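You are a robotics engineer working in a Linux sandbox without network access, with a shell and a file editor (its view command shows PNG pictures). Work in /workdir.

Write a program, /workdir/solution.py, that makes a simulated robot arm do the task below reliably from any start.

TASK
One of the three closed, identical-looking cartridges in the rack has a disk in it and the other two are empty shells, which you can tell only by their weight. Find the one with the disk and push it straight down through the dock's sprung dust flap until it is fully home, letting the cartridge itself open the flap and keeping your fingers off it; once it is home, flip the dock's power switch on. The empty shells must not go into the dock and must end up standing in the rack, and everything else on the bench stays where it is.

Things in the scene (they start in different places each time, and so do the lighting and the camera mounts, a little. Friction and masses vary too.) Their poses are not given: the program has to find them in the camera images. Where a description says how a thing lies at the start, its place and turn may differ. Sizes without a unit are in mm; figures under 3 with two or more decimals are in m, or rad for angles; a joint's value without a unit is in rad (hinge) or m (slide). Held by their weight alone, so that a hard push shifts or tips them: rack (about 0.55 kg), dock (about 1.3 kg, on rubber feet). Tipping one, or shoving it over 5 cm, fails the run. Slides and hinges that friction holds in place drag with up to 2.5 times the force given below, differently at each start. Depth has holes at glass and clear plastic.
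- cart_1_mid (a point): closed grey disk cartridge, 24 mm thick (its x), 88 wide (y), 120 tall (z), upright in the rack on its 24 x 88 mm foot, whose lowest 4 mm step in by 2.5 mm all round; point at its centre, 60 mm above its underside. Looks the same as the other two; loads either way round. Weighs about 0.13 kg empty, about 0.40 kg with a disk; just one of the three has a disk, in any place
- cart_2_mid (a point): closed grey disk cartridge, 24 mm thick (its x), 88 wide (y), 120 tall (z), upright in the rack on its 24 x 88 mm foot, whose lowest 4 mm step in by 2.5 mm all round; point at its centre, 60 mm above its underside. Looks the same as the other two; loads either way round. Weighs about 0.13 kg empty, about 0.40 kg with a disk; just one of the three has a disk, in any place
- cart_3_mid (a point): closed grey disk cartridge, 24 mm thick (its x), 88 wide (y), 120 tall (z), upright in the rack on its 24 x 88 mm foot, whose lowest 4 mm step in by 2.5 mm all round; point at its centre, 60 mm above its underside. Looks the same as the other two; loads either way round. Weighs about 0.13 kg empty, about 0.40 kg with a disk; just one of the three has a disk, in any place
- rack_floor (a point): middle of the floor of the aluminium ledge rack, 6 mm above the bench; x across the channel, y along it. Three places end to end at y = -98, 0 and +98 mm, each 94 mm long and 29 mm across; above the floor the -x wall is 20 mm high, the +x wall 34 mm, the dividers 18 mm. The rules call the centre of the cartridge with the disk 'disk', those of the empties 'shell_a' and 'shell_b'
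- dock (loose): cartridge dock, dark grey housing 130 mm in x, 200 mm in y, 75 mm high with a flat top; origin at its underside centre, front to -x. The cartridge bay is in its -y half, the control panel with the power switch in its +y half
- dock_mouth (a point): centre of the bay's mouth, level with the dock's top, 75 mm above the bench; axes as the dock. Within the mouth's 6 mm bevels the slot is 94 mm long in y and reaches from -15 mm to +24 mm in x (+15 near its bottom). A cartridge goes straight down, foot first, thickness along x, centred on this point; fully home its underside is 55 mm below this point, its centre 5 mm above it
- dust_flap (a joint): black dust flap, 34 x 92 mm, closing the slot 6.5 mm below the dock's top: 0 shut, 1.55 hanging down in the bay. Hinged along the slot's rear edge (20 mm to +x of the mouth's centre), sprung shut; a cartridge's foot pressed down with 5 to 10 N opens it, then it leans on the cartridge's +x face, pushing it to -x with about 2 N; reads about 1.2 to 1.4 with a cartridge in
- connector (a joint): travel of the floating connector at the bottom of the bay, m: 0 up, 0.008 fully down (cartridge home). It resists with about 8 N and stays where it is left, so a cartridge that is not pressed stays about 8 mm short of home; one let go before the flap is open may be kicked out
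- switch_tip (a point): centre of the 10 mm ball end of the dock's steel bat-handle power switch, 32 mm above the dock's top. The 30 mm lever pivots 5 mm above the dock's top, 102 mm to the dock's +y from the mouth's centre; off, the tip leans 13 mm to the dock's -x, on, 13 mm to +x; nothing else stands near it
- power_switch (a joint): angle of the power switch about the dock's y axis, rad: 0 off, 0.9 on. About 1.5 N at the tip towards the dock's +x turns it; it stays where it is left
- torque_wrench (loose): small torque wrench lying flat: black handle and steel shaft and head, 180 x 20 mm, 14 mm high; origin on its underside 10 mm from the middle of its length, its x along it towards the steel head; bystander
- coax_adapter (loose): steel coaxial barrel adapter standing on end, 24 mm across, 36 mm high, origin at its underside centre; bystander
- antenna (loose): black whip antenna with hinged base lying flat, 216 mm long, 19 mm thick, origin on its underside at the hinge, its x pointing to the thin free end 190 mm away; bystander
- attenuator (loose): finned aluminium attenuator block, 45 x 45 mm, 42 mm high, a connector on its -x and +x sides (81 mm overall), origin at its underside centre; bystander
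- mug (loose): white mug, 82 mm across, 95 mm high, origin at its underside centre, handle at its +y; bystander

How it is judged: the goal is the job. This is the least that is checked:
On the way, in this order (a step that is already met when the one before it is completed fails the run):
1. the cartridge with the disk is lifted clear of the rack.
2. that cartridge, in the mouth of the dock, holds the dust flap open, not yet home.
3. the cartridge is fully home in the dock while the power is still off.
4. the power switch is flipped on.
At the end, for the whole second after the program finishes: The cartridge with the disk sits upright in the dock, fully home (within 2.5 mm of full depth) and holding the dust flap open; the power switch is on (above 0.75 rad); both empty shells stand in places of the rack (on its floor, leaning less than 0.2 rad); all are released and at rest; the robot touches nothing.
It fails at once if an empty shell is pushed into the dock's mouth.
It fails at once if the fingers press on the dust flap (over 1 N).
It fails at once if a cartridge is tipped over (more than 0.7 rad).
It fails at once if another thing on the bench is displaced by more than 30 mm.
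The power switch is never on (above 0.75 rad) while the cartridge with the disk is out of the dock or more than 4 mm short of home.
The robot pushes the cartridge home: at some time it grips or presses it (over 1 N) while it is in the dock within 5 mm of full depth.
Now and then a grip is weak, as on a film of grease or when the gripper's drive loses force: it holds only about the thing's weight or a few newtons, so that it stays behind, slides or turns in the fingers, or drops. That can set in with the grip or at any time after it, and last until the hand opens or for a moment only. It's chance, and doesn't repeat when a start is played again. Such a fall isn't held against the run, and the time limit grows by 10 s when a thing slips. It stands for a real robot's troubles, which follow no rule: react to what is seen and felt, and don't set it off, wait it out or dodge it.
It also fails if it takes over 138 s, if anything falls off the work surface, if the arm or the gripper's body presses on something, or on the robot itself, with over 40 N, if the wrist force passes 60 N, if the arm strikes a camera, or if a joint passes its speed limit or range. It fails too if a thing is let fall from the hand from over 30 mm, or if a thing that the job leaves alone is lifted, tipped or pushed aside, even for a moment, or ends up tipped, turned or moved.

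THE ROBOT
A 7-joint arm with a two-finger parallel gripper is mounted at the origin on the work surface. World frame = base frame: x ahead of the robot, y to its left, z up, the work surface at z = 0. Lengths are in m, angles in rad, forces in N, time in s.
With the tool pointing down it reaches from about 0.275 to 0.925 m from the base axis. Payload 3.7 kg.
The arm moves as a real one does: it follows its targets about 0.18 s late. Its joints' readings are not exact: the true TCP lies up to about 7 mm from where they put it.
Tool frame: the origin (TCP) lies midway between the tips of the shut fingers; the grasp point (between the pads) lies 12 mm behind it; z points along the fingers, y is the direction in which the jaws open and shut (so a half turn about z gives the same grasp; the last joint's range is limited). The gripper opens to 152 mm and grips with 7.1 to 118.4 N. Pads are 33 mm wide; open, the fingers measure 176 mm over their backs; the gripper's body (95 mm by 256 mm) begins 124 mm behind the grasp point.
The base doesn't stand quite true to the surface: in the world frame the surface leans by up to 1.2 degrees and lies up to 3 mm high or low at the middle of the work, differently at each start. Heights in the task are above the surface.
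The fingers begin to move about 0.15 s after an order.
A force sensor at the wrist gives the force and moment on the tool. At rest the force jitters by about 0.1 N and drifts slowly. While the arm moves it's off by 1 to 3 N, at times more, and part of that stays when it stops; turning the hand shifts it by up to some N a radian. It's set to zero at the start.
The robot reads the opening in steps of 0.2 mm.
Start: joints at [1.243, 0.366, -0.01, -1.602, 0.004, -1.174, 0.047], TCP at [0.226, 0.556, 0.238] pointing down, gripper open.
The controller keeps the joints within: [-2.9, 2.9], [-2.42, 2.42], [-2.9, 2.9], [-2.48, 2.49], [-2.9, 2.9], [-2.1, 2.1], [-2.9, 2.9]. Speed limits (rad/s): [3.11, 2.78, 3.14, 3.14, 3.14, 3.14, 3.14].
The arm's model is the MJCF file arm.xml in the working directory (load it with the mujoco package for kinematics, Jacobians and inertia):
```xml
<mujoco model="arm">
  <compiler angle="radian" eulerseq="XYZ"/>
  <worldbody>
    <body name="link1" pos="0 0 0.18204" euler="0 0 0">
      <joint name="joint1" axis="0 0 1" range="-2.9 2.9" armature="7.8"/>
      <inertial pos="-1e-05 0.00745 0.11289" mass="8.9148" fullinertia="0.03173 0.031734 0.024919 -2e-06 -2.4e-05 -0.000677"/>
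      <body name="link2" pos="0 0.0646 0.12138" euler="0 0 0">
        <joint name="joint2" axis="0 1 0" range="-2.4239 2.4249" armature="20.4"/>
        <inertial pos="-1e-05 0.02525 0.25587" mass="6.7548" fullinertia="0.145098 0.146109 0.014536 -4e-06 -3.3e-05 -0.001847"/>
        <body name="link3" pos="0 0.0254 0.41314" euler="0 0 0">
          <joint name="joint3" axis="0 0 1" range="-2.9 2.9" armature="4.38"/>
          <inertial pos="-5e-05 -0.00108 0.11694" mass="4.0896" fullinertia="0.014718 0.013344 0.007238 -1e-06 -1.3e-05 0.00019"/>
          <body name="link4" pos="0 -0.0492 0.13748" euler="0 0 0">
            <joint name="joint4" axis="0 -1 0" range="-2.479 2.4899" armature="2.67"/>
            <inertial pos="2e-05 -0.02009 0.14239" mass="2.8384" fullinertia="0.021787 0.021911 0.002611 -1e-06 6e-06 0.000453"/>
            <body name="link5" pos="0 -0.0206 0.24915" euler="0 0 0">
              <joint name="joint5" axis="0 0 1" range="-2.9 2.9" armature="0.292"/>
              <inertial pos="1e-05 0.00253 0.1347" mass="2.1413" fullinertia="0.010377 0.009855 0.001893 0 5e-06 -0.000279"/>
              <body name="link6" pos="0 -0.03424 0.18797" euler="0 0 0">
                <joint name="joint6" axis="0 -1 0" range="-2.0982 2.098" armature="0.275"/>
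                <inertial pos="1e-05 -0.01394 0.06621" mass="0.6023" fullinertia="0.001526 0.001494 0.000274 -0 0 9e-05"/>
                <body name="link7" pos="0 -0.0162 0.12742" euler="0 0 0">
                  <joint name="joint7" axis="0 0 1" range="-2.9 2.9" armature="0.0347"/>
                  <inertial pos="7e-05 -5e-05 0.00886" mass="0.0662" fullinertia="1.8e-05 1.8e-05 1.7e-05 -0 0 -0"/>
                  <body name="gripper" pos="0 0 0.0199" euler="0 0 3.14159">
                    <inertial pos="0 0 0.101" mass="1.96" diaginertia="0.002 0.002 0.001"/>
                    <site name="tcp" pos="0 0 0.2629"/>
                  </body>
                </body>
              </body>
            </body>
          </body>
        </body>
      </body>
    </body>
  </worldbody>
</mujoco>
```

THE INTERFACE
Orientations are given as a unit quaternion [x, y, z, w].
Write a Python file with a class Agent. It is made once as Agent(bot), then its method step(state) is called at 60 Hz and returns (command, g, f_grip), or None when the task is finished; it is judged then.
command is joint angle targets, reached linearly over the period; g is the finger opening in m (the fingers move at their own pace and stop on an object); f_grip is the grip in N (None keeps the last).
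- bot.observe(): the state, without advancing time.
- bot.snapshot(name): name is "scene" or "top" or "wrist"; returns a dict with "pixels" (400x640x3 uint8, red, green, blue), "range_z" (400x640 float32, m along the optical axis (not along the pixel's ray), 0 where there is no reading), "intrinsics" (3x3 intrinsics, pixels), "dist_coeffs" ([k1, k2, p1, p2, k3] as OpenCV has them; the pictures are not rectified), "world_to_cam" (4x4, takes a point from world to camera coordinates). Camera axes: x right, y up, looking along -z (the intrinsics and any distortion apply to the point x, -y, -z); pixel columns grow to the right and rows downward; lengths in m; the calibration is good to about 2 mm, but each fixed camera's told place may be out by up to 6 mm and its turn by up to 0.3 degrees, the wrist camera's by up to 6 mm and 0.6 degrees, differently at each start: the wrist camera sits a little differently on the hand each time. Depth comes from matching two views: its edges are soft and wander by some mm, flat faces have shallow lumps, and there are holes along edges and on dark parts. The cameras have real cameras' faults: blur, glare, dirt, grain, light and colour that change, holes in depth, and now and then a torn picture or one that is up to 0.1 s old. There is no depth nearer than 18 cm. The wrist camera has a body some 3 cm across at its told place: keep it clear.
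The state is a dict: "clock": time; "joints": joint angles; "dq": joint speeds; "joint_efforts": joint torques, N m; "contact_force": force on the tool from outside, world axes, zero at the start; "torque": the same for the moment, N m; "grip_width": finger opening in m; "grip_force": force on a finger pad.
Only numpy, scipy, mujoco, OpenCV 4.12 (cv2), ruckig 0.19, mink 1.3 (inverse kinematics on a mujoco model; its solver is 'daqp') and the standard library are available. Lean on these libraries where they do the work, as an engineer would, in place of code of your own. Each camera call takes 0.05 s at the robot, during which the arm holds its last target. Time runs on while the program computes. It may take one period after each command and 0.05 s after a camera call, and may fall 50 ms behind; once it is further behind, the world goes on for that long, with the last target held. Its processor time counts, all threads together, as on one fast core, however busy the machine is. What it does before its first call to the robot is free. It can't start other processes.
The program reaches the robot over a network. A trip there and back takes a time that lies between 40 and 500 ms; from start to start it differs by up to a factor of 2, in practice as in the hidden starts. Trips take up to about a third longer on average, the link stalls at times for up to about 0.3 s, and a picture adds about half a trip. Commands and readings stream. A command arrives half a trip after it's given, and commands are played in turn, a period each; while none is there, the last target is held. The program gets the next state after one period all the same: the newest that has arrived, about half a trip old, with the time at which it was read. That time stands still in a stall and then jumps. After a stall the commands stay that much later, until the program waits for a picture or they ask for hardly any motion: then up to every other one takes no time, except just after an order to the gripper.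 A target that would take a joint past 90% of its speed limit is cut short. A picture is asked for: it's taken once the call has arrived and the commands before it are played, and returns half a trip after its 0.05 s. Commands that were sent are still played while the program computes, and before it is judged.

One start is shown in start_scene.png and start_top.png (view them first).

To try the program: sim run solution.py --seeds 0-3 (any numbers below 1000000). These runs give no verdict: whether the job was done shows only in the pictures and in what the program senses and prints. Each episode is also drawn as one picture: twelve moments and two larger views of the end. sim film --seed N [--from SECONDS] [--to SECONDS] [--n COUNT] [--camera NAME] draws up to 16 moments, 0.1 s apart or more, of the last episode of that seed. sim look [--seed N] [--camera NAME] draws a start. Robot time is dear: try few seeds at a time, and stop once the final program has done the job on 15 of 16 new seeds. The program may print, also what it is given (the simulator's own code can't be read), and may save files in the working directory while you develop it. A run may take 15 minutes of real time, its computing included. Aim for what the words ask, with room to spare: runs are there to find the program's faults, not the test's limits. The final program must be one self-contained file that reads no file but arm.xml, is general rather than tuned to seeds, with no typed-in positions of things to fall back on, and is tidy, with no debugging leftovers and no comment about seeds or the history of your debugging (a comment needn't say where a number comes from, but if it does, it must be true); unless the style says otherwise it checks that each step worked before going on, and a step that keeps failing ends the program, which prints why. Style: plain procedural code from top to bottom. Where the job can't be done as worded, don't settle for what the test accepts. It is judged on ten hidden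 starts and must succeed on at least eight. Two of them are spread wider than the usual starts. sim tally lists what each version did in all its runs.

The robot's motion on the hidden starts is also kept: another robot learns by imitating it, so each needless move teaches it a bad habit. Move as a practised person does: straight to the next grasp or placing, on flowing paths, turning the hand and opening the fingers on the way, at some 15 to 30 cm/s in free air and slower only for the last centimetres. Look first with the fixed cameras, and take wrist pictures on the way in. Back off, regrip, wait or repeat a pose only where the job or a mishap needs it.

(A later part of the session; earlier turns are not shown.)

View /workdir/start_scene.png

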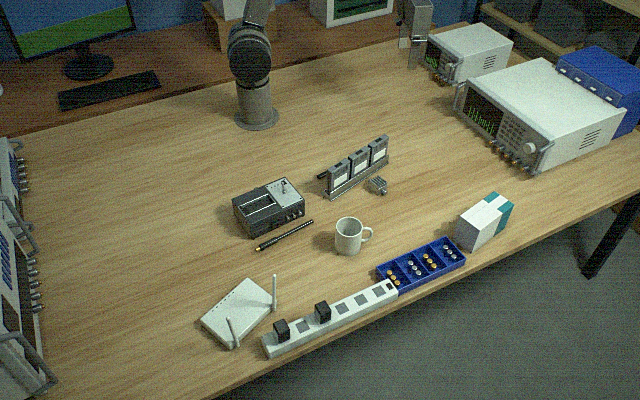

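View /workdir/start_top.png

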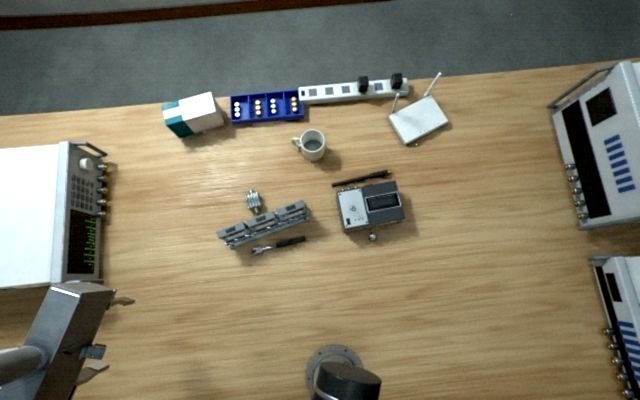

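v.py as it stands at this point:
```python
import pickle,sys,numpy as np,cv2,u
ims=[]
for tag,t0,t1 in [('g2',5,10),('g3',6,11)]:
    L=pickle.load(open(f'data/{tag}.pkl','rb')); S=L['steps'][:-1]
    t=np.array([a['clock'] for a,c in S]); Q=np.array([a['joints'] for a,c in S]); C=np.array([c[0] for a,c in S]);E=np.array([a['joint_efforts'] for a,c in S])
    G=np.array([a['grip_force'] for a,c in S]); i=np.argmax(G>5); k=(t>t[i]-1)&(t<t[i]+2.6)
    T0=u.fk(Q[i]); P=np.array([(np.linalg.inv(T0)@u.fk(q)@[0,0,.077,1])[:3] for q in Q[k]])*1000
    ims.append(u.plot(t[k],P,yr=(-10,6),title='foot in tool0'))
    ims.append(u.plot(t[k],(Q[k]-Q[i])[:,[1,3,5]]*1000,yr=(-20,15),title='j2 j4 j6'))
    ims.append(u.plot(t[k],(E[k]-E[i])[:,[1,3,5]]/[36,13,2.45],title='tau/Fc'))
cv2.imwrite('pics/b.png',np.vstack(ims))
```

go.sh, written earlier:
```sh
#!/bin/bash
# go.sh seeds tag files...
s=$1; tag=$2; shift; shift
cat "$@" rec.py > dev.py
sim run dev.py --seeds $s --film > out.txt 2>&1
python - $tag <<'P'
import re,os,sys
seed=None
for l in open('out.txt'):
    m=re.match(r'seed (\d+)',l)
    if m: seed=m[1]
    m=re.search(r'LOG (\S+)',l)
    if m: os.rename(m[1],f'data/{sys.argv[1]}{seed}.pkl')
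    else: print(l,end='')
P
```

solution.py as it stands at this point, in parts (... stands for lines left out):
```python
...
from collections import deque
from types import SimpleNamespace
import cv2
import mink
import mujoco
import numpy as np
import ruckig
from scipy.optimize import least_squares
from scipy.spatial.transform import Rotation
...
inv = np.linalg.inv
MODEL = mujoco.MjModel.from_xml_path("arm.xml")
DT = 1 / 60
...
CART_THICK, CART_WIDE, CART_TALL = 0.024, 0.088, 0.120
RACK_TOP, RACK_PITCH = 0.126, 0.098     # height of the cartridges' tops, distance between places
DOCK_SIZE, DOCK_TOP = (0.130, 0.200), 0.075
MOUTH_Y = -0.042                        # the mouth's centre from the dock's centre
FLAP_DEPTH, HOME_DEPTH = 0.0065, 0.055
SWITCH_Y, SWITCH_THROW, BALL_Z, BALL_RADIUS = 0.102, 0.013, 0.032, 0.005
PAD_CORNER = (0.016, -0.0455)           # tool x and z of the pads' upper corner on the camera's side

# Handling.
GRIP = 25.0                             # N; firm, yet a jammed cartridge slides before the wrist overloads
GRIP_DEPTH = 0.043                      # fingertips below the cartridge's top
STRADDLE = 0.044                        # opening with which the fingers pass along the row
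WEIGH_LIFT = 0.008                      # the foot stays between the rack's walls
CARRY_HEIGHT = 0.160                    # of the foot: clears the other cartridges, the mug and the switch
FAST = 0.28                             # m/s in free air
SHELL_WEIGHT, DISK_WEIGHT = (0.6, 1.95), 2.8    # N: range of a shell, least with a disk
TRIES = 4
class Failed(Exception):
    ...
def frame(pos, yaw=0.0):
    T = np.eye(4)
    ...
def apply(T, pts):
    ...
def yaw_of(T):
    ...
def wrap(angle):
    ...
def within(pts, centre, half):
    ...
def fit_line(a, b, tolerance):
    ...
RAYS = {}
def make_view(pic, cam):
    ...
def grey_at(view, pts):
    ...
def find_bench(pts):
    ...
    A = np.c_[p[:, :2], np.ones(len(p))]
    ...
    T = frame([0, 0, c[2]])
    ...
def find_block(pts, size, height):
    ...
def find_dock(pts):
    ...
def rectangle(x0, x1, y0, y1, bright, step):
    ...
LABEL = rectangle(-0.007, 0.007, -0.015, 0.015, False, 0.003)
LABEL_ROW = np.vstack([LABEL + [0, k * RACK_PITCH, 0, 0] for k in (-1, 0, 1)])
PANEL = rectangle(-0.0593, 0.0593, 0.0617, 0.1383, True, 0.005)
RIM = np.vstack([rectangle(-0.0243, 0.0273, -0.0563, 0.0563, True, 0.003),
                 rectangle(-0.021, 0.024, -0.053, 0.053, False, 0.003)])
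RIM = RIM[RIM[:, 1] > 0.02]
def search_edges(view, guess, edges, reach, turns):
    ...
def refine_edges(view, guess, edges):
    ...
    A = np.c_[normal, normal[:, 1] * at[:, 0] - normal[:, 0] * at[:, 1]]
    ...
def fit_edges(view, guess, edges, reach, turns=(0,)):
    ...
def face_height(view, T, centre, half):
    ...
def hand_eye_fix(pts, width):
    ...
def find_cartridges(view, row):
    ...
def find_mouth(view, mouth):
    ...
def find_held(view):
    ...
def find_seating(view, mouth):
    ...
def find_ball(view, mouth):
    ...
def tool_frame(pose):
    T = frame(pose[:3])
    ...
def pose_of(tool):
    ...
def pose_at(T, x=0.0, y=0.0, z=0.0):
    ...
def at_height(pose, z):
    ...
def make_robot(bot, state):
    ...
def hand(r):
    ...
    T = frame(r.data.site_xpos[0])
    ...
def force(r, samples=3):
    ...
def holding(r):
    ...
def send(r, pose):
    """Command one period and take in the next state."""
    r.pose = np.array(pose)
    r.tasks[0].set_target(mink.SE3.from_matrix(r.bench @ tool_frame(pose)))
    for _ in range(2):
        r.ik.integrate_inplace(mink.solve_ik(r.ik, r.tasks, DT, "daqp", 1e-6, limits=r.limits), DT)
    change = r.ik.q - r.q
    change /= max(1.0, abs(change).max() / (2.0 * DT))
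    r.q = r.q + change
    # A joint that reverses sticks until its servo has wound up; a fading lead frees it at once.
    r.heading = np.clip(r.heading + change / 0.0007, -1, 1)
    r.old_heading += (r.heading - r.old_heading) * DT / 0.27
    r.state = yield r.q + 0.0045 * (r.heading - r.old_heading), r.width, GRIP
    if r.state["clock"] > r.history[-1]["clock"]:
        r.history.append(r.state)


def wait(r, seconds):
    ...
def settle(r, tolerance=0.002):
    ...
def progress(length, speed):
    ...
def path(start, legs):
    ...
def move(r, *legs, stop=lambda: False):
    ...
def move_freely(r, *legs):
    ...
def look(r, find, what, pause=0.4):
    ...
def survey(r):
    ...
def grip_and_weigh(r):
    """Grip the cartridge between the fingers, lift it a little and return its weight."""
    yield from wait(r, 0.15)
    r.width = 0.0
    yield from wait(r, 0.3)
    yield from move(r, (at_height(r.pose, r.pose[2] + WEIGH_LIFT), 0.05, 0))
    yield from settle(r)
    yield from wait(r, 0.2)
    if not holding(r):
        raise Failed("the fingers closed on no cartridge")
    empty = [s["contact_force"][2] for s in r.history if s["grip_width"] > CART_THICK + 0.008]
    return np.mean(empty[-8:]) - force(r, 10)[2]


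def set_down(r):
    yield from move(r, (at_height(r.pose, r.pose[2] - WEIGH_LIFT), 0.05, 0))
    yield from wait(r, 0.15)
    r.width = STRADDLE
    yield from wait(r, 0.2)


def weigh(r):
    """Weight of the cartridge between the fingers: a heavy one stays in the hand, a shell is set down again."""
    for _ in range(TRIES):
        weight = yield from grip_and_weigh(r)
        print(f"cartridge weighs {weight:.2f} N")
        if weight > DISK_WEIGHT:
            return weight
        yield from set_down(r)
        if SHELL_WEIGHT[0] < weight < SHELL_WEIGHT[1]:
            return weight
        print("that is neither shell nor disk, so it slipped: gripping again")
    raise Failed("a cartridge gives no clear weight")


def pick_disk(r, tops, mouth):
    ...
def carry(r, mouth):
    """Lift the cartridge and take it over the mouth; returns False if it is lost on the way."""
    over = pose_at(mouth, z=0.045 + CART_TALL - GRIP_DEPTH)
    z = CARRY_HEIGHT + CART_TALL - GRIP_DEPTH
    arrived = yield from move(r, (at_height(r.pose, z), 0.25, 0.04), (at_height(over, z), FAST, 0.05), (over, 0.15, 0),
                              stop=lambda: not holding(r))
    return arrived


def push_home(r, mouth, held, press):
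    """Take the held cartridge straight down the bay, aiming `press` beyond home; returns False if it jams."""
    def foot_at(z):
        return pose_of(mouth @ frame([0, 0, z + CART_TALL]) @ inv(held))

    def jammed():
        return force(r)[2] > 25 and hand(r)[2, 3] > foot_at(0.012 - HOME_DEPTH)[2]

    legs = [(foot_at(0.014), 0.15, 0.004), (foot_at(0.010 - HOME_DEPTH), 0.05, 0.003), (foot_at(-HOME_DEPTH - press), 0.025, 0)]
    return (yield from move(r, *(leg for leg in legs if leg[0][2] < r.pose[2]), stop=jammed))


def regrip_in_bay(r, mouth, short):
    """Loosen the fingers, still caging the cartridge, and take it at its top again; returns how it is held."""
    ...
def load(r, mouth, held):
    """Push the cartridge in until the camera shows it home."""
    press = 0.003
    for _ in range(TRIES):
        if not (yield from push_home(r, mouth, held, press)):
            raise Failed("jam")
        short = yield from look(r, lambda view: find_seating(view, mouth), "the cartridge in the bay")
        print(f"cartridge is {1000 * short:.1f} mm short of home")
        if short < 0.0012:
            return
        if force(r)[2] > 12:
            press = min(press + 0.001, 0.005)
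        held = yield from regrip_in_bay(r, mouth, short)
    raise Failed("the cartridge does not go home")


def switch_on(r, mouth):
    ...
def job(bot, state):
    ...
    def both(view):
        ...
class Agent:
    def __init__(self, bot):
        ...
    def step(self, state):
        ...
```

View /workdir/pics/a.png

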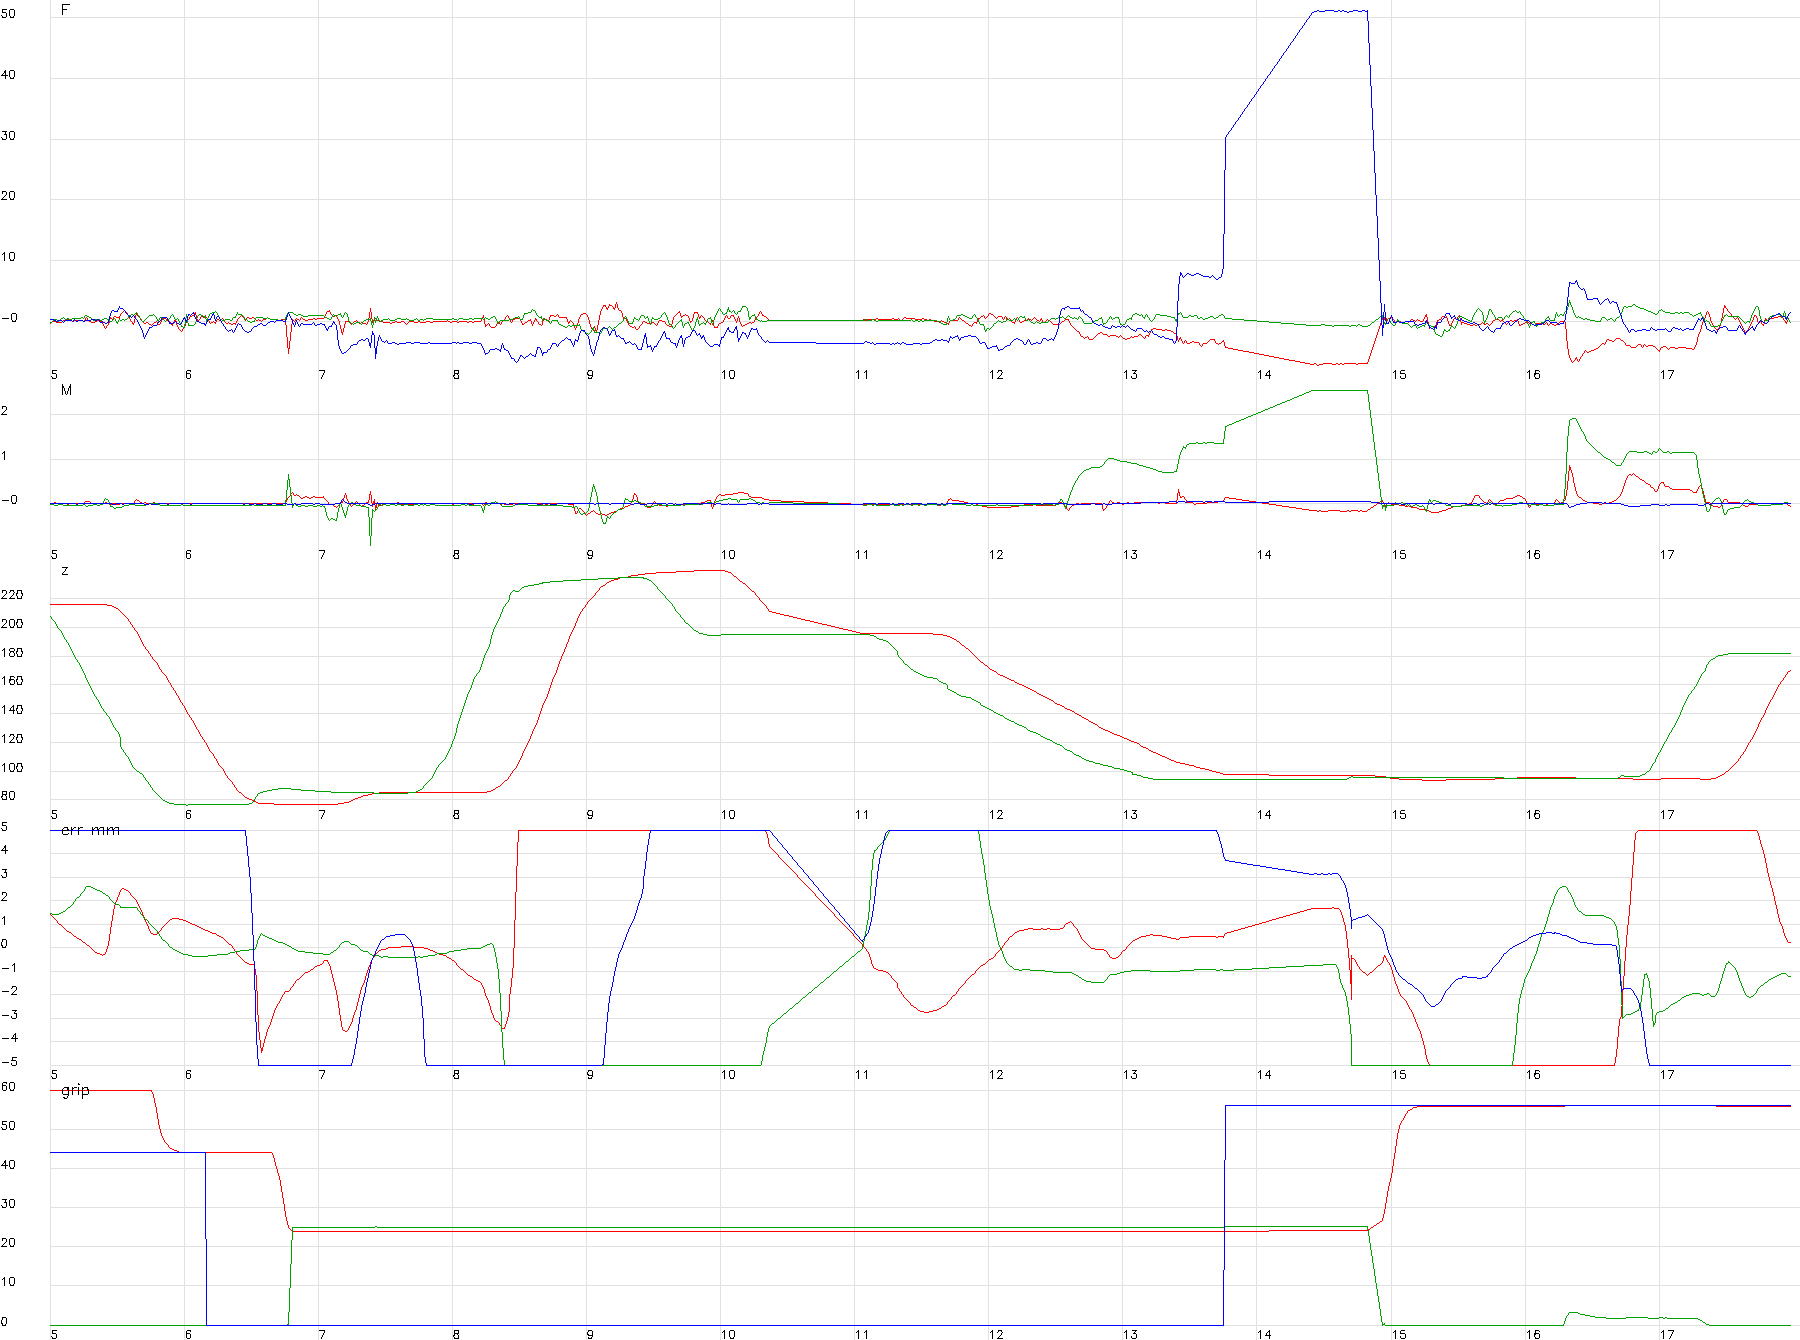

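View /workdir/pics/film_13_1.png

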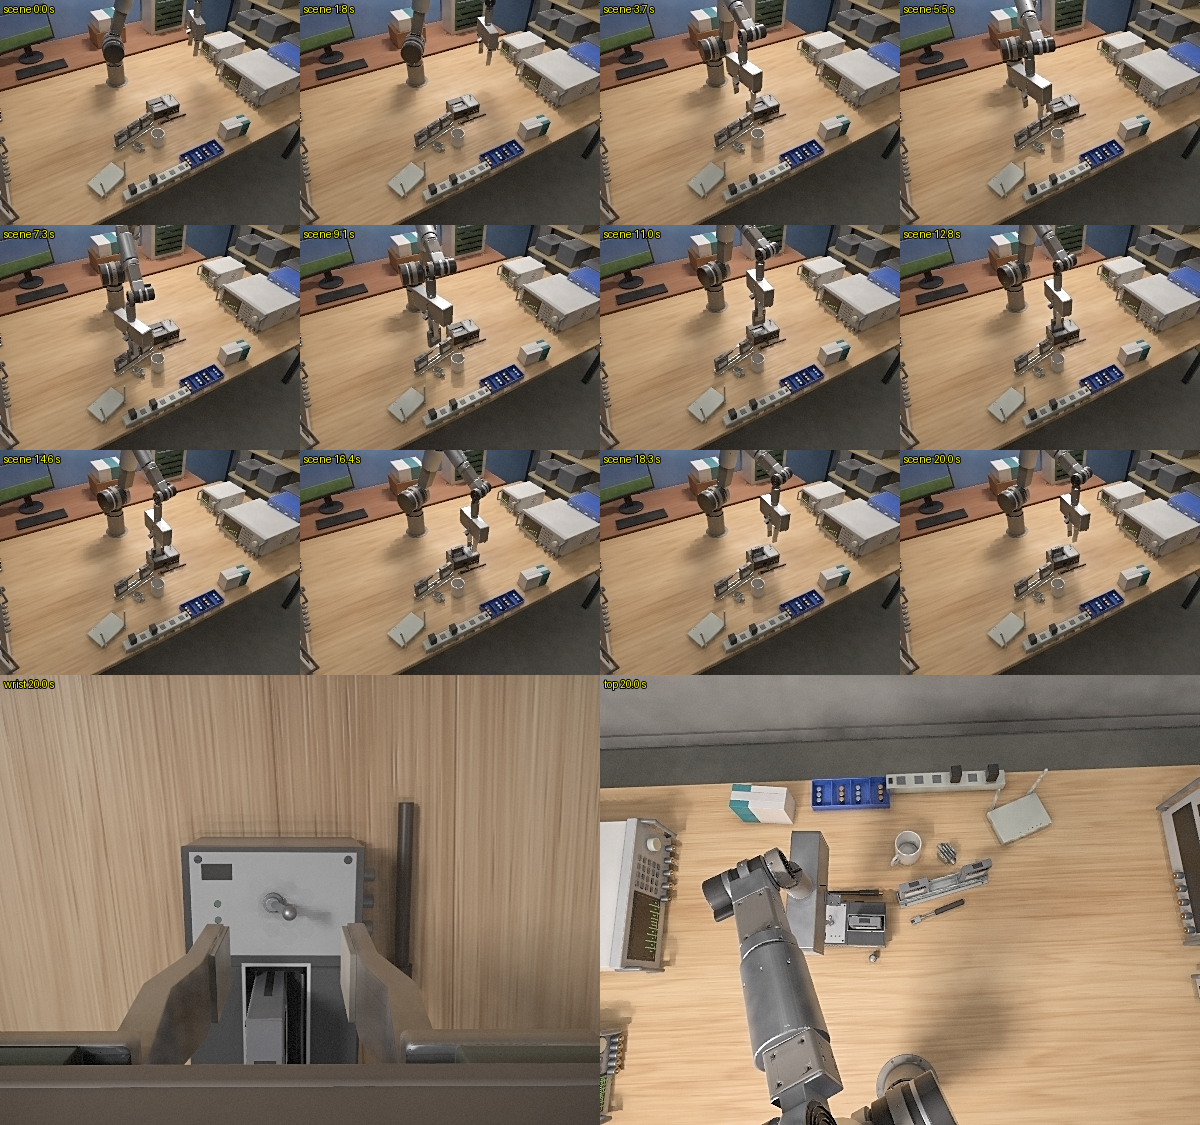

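```bash
cd /workdir; python - <<'E'
s=open('solution.py').read()
def rep(a,b):
    global s
    assert s.count(a)==1,a
    s=s.replace(a,b)
rep("GRIP = 25.0 ","GRIP = 18.0 ")
rep("change / 0.0007","change / 0.0002")
rep("r.q + 0.0045 * (r.heading","r.q + FRICTION_LEAD * (r.heading")
rep("TRIES = 4\n","FRICTION_LEAD = np.array([4.5, 5.0, 4.0, 5.5, 3.0, 3.0, 3.0]) / 1000     # rad\nTRIES = 4\n")
rep("r.pose[2] - WEIGH_LIFT), 0.05, 0))","r.pose[2] - WEIGH_LIFT + 0.0015), 0.03, 0))")
rep("r.pose[2] + WEIGH_LIFT), 0.05, 0))","r.pose[2] + WEIGH_LIFT), 0.03, 0))")
rep("""        if weight > DISK_WEIGHT:
            return weight
        yield from set_down(r)
        if SHELL_WEIGHT[0] < weight < SHELL_WEIGHT[1]:
            return weight
        print("that is neither shell nor disk, so it slipped: gripping again")""","""        firm = r.state["grip_force"] > GRIP / 2
        if firm and weight > DISK_WEIGHT:
            return weight
        yield from set_down(r)
        if firm and SHELL_WEIGHT[0] < weight < SHELL_WEIGHT[1]:
            return weight
        print("the grip was weak: gripping again")""")
rep("z=0.045 + CART_TALL","z=0.028 + CART_TALL")
rep("press = 0.003\n","press = 0.0012\n")
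rep("press), 0.025, 0)","press), 0.02, 0)")
rep("""    return (yield from move(r, *(leg for leg in legs if leg[0][2] < r.pose[2]), stop=jammed))""","""    return (yield from move(r, *(leg for leg in legs if leg[0][2] < r.pose[2]), stop=jammed))""")
open('solution.py','w').write(s)
E
./go.sh 4-11 g solution.py
```

```text
seed 4: ran (23.52 s, 0.21 s of it while the program computed)
  peaks (forces smoothed over 0.04 s; joint_speed as a share of its limit): {'wrist_N': 22.88, 'joint_speed': 0.19}
  printed:
    cartridge weighs 0.77 N
    cartridge weighs 4.30 N
    held [  0.6   0.3 -43.5] 0.48 [ 0.21499251 -0.96722232 -6.12984743]
    cartridge is -0.3 mm short of home
    switch tip is at 13.3 mm
    done: the cartridge is home and the power is on
seed 5: ran (23.54 s, 0.21 s of it while the program computed)
  peaks (forces smoothed over 0.04 s; joint_speed as a share of its limit): {'wrist_N': 18.92, 'joint_speed': 0.28}
  printed:
    cartridge weighs 1.38 N
    cartridge weighs 3.84 N
    held [  0.2   0.  -41.6] -0.17 [ 0.37042635 -0.22543128 -5.0812699 ]
    cartridge is -0.4 mm short of home
    switch tip is at 14.1 mm
    done: the cartridge is home and the power is on
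seed 6: ran (26.71 s, 0.21 s of it while the program computed)
  peaks (forces smoothed over 0.04 s; joint_speed as a share of its limit): {'wrist_N': 28.36, 'joint_speed': 0.24}
  printed:
    cartridge weighs 1.89 N
    cartridge weighs 1.61 N
    cartridge weighs 4.06 N
    held [  0.7   0.1 -45.1] 0.0 [ 1.83613094 -1.63815239 -3.06658014]
    cartridge is -0.5 mm short of home
    switch tip is at 15.7 mm
    done: the cartridge is home and the power is on
seed 7: ran (12.04 s, 0.16 s of it while the program computed)
  peaks (forces smoothed over 0.04 s; joint_speed as a share of its limit): {'wrist_N': 22.77, 'joint_speed': 0.22}
  printed:
    cartridge weighs 1.40 N
    stopped: the hand ran into something
seed 8: ran (28.22 s, 0.26 s of it while the program computed)
  peaks (forces smoothed over 0.04 s; joint_speed as a share of its limit): {'wrist_N': 27.74, 'joint_speed': 0.27}
  printed:
    cartridge weighs 1.35 N
    cartridge weighs 1.20 N
    cartridge weighs 3.99 N
    held [  0.7  -0.1 -45.3] 0.13 [ 0.56655457 -2.08541886 -3.376687  ]
    cartridge is -0.6 mm short of home
    switch tip is at 14.1 mm
    done: the cartridge is home and the power is on
seed 9: ran (24.76 s, 0.2 s of it while the program computed)
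  peaks (forces smoothed over 0.04 s; joint_speed as a share of its limit): {'wrist_N': 13.72, 'joint_speed': 0.29}
  printed:
    cartridge weighs 1.07 N
    cartridge weighs 4.09 N
    held [  0.   -0.1 -44. ] -1.19 [-0.05549587 -0.07181508 -6.30758392]
    cartridge is -1.0 mm short of home
    switch tip is at 12.7 mm
    done: the cartridge is home and the power is on
seed 10: ran (26.97 s, 0.18 s of it while the program computed)
  peaks (forces smoothed over 0.04 s; joint_speed as a share of its limit): {'wrist_N': 17.07, 'joint_speed': 0.21}
  printed:
    cartridge weighs 0.52 N
    the grip was weak: gripping again
    cartridge weighs 1.33 N
    cartridge weighs 4.40 N
    held [ -0.8   0.  -43.3] 0.37 [ 0.44374225 -0.81151508 -4.68617667]
    cartridge is -0.5 mm short of home
    switch tip is at 13.3 mm
    done: the cartridge is home and the power is on
seed 11: ran (19.82 s, 0.17 s of it while the program computed)
  peaks (forces smoothed over 0.04 s; joint_speed as a share of its limit): {'wrist_N': 28.44, 'joint_speed': 0.22}
  printed:
    cartridge weighs 3.46 N
    held [  0.4  -0.1 -41.9] -0.1 [ 0.41908593 -0.70023601 -4.88692738]
    cartridge is -0.6 mm short of home
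    switch tip is at 12.9 mm
    done: the cartridge is home and the power is on
seed 4 drawn, picture: /workdir/pics/film_21_4.png
seed 5 drawn, picture: /workdir/pics/film_21_5.png
seed 6 drawn, picture: /workdir/pics/film_21_6.png
seed 7 drawn, picture: /workdir/pics/film_21_7.png
seed 8 drawn, picture: /workdir/pics/film_21_8.png
seed 9 drawn, picture: /workdir/pics/film_21_9.png
seed 10 drawn, picture: /workdir/pics/film_21_10.png
seed 11 drawn, picture: /workdir/pics/film_21_11.png
8 run
```

```bash
cd /workdir; cat > v.py <<'E'
import pickle,sys,numpy as np,cv2,u
ims=[]
for s in (4,5,6,7,9,10):
    L=pickle.load(open(f'data/g{s}.pkl','rb')); S=L['steps'][:-1]
    t=np.array([a['clock'] for a,c in S]); Q=np.array([a['joints'] for a,c in S]); F=np.array([a['contact_force'] for a,c in S])
    G=np.array([a['grip_force'] for a,c in S]); i=np.argmax(G>5); k=(t>t[i]-1)&(t<t[i]+10)
    P=np.array([u.fk(q)[:3,3] for q in Q[k]])*1000
    z=(P[:,2]-u.fk(Q[i])[2,3]*1000)
    ims.append(u.plot(t[k],np.c_[F[k,0],G[k]/6,F[k,2],z/2],yr=(-7,7),title=f'{s} Fx grip Fz z/2',H=300))
cv2.imwrite('pics/b.png',np.vstack(ims))
E
python v.py
```

View /workdir/pics/b.png

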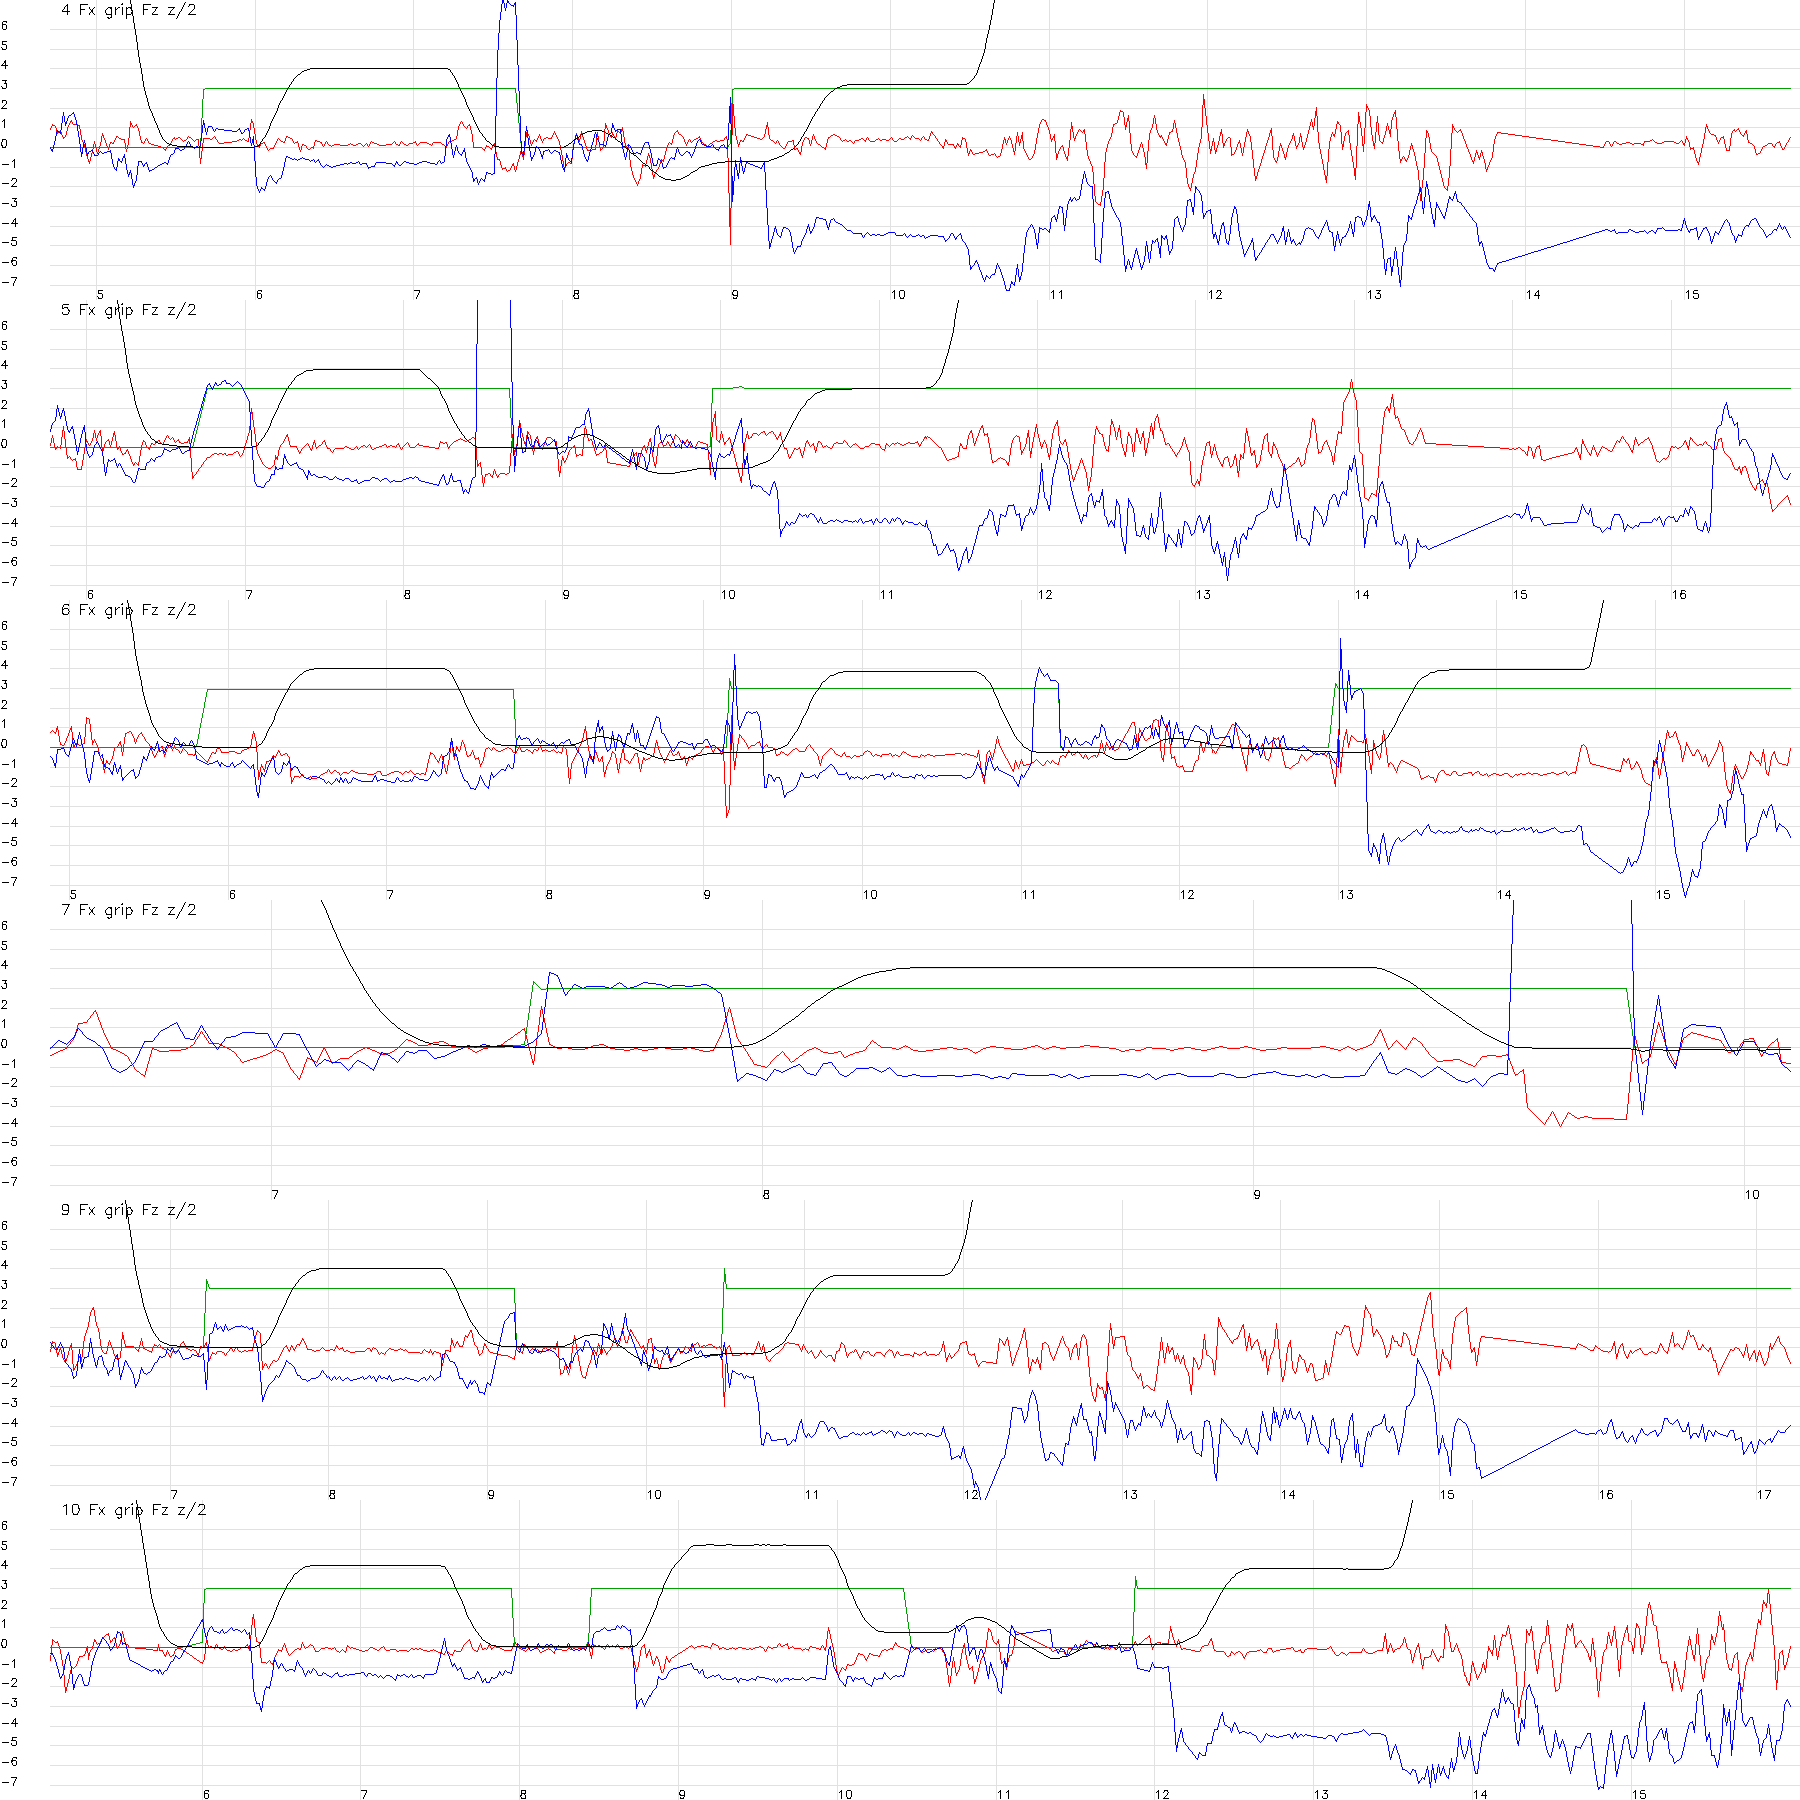

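```bash
cd /workdir; cat > diag.py <<'E'
import pickle,sys
from solution import *
import solution as so,u
np.set_printoptions(precision=2,suppress=True,linewidth=200)
def plane(P,z0=0):
    P=P[abs(P[:,2]-z0)<.02][::7]; k=np.ones(len(P),bool);A=np.c_[P[:,:2],np.ones(len(P))]
    for tol in (.005,.002,.002):
        c=np.linalg.lstsq(A[k],P[k,2],rcond=None)[0];k=abs(A@c-P[:,2])<tol
    return np.degrees(c[:2])
for tag in sys.argv[1:]:
    L=pickle.load(open(f'data/{tag}.pkl','rb'))
    p=L['pics'][0][2]; P=make_view(p,inv(p['world_to_cam'])).pts; B=find_bench(P); P=apply(inv(B),P); R=find_block(P,(.024,.284),.126); D=find_dock(P)
    W=[x for x in L['pics'] if x[0]=='wrist']
    n,i,p,st=W[0]; mount=inv(p['world_to_cam']@u.fk(st['joints'])); fix=hand_eye_fix(make_view(p,mount).pts,st['grip_width']); E=inv(mount)@fix@mount
    V=[]
    for n,i,p,st in W:
        cam=inv(p['world_to_cam']@B); v=make_view(p,cam@E); v.tool=cam@inv(mount); V.append(v)
    print(tag,len(W),'dq',np.array([abs(w[3]['dq']).max() for w in W])*1e3,'fix',fix[:3,3]*1e3,np.degrees(Rotation.from_matrix(fix[:3,:3]).as_rotvec()),'tilt',plane(V[0].pts),plane(V[-1].pts))
    ed=np.vstack([PANEL,RIM]); z=face_height(V[0],R,[0,0,0],[.025,.14,.025]); R2,sh=fit_edges(V[0],R@frame([0,0,z]),LABEL_ROW,.025,np.arange(-5,6)*.015)
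    print('   row %.2f'%sh,(inv(R)@R2)[:3,3]*1e3,'%.3f'%yaw_of(inv(R)@R2),end=' ')
    if len(V)>=4:
        M=find_mouth(V[-3],D); print('mouth %.2f'%refine_edges(V[-3],M,ed)[1],(inv(D)@M)[:3,3]*1e3,'%.3f'%yaw_of(inv(D)@M),end='')
        for v in V[-2:]:
            z=face_height(v,M,[0,.05,0],[.05,.05,.01]); M2,sh=fit_edges(v,M@frame([0,0,z]),ed,.008); print(' then',(inv(M)@M2)[:3,3]*1e3,end='')
    print()
E
python diag.py g1 g2 g3 g4 g5 g6 g7 g8 g9 g10 g11
```

```text
g1 4 dq [6.41 1.9  2.28 1.41] fix [0.69 4.46 1.5 ] [-0.21  0.    0.36] tilt [-0.08 -0.29] [-0.18 -0.54]
   row 1.00 [  1.14 -11.38  -1.83] -0.006 mouth 0.91 [ 3.94 -9.27 -1.98] 0.036 then [-0.19  0.01  0.1 ] then [ 1.43 -0.75  0.31]
g2 4 dq [3.81 7.97 0.56 2.99] fix [ 4.   -0.84 -1.4 ] [ 0.19  0.   -0.16] tilt [-0.44 -0.09] [-0.37  0.11]
   row 1.00 [-6.48 -1.54 -8.13] 0.003 mouth 1.00 [-6.44 -0.32 -6.41] -0.002 then [-0.64 -0.19  0.77] then [ 0.51 -0.65  0.25]
g3 4 dq [6.62 4.6  1.74 1.79] fix [-1.43  0.39  2.83] [-0.24  0.    0.08] tilt [-0.25  0.22] [-0.39 -0.08]
   row 1.00 [ -0.18   1.77 -11.26] 0.024 mouth 1.00 [-3.84  3.52 -8.8 ] 0.000 then [-0.03 -0.17  0.28] then [ 0.38 -0.16  0.49]
g4 4 dq [3.02 1.89 1.01 2.79] fix [-2.25  0.6  -4.3 ] [-0.18  0.    0.2 ] tilt [-0.22 -0.33] [-0.19 -0.11]
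   row 0.83 [0.49 0.69 0.88] -0.005 mouth 1.00 [2.93 2.32 2.34] 0.020 then [-0.32  0.08  0.17] then [ 0.47 -0.55  0.39]
g5 4 dq [9.06 0.76 0.92 1.38] fix [-5.82 -0.78 -2.17] [-0.05  0.   -0.28] tilt [-0.14  0.12] [-0.2  -0.14]
   row 0.83 [ 1.1  -1.08  0.23] 0.001 mouth 1.00 [-2.29 -0.08 -0.07] -0.017 then [-0.24 -0.33  0.07] then [ 0.98 -0.22 -0.03]
g6 4 dq [11.49  9.4   1.3   0.93] fix [-0.54  0.77  4.82] [-0.16  0.   -0.09] tilt [-0.43 -0.03] [-0.41  0.14]
   row 1.00 [ 3.59  1.93 -9.67] 0.003 mouth 1.00 [  2.64   1.62 -10.63] -0.012 then [-0.25  0.06  0.38] then [ 2.03 -0.6   0.39]
g7 1 dq [7.93] fix [-0.05  1.58  1.39] [0.19 0.   0.67] tilt [-0.64 -0.14] [-0.64 -0.14]
   row 1.00 [  2.08  -0.58 -11.22] 0.011 
g8 4 dq [5.97 2.17 1.54 1.77] fix [-1.27  2.87  2.25] [ 0.46  0.   -0.5 ] tilt [-0.49 -0.21] [-0.46  0.04]
   row 1.00 [-0.62  0.97 -7.68] 0.012 mouth 1.00 [ 0.04 -0.27 -6.54] 0.015 then [-0.01  0.22  0.16] then [ 1.05 -0.13  0.4 ]
g9 4 dq [5.11 7.84 1.05 1.02] fix [-2.08 -2.55  1.74] [0.12 0.   0.15] tilt [-0.34  0.57] [-0.46  0.26]
   row 1.00 [-7.66 -1.59 -1.35] 0.013 mouth 0.97 [-7.12  0.88 -1.18] 0.051 then [-0.29 -0.78  0.34] then [ 0.04 -0.49 -0.32]
g10 4 dq [3.   1.07 1.06 2.53] fix [ 2.44  4.41 -2.62] [-0.27  0.    0.28] tilt [-0.3 -0.3] [-0.19 -0.06]
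   row 1.00 [-2.5   3.29 -5.09] -0.000 mouth 1.00 [ 2.55  1.23 -2.02] 0.027 then [-0.31  0.18  0.07] then [0.   0.18 0.14]
g11 4 dq [2.76 1.01 0.87 1.34] fix [ 4.07 -2.21 -2.32] [ 0.51  0.   -0.04] tilt [-0.21 -0.11] [-0.11  0.11]
   row 1.00 [ 5.06  3.37 -6.7 ] 0.008 mouth 0.99 [ 4.48  1.32 -6.29] -0.007 then [-0.39  0.09  0.4 ] then [-0.16 -0.68  0.25]
```

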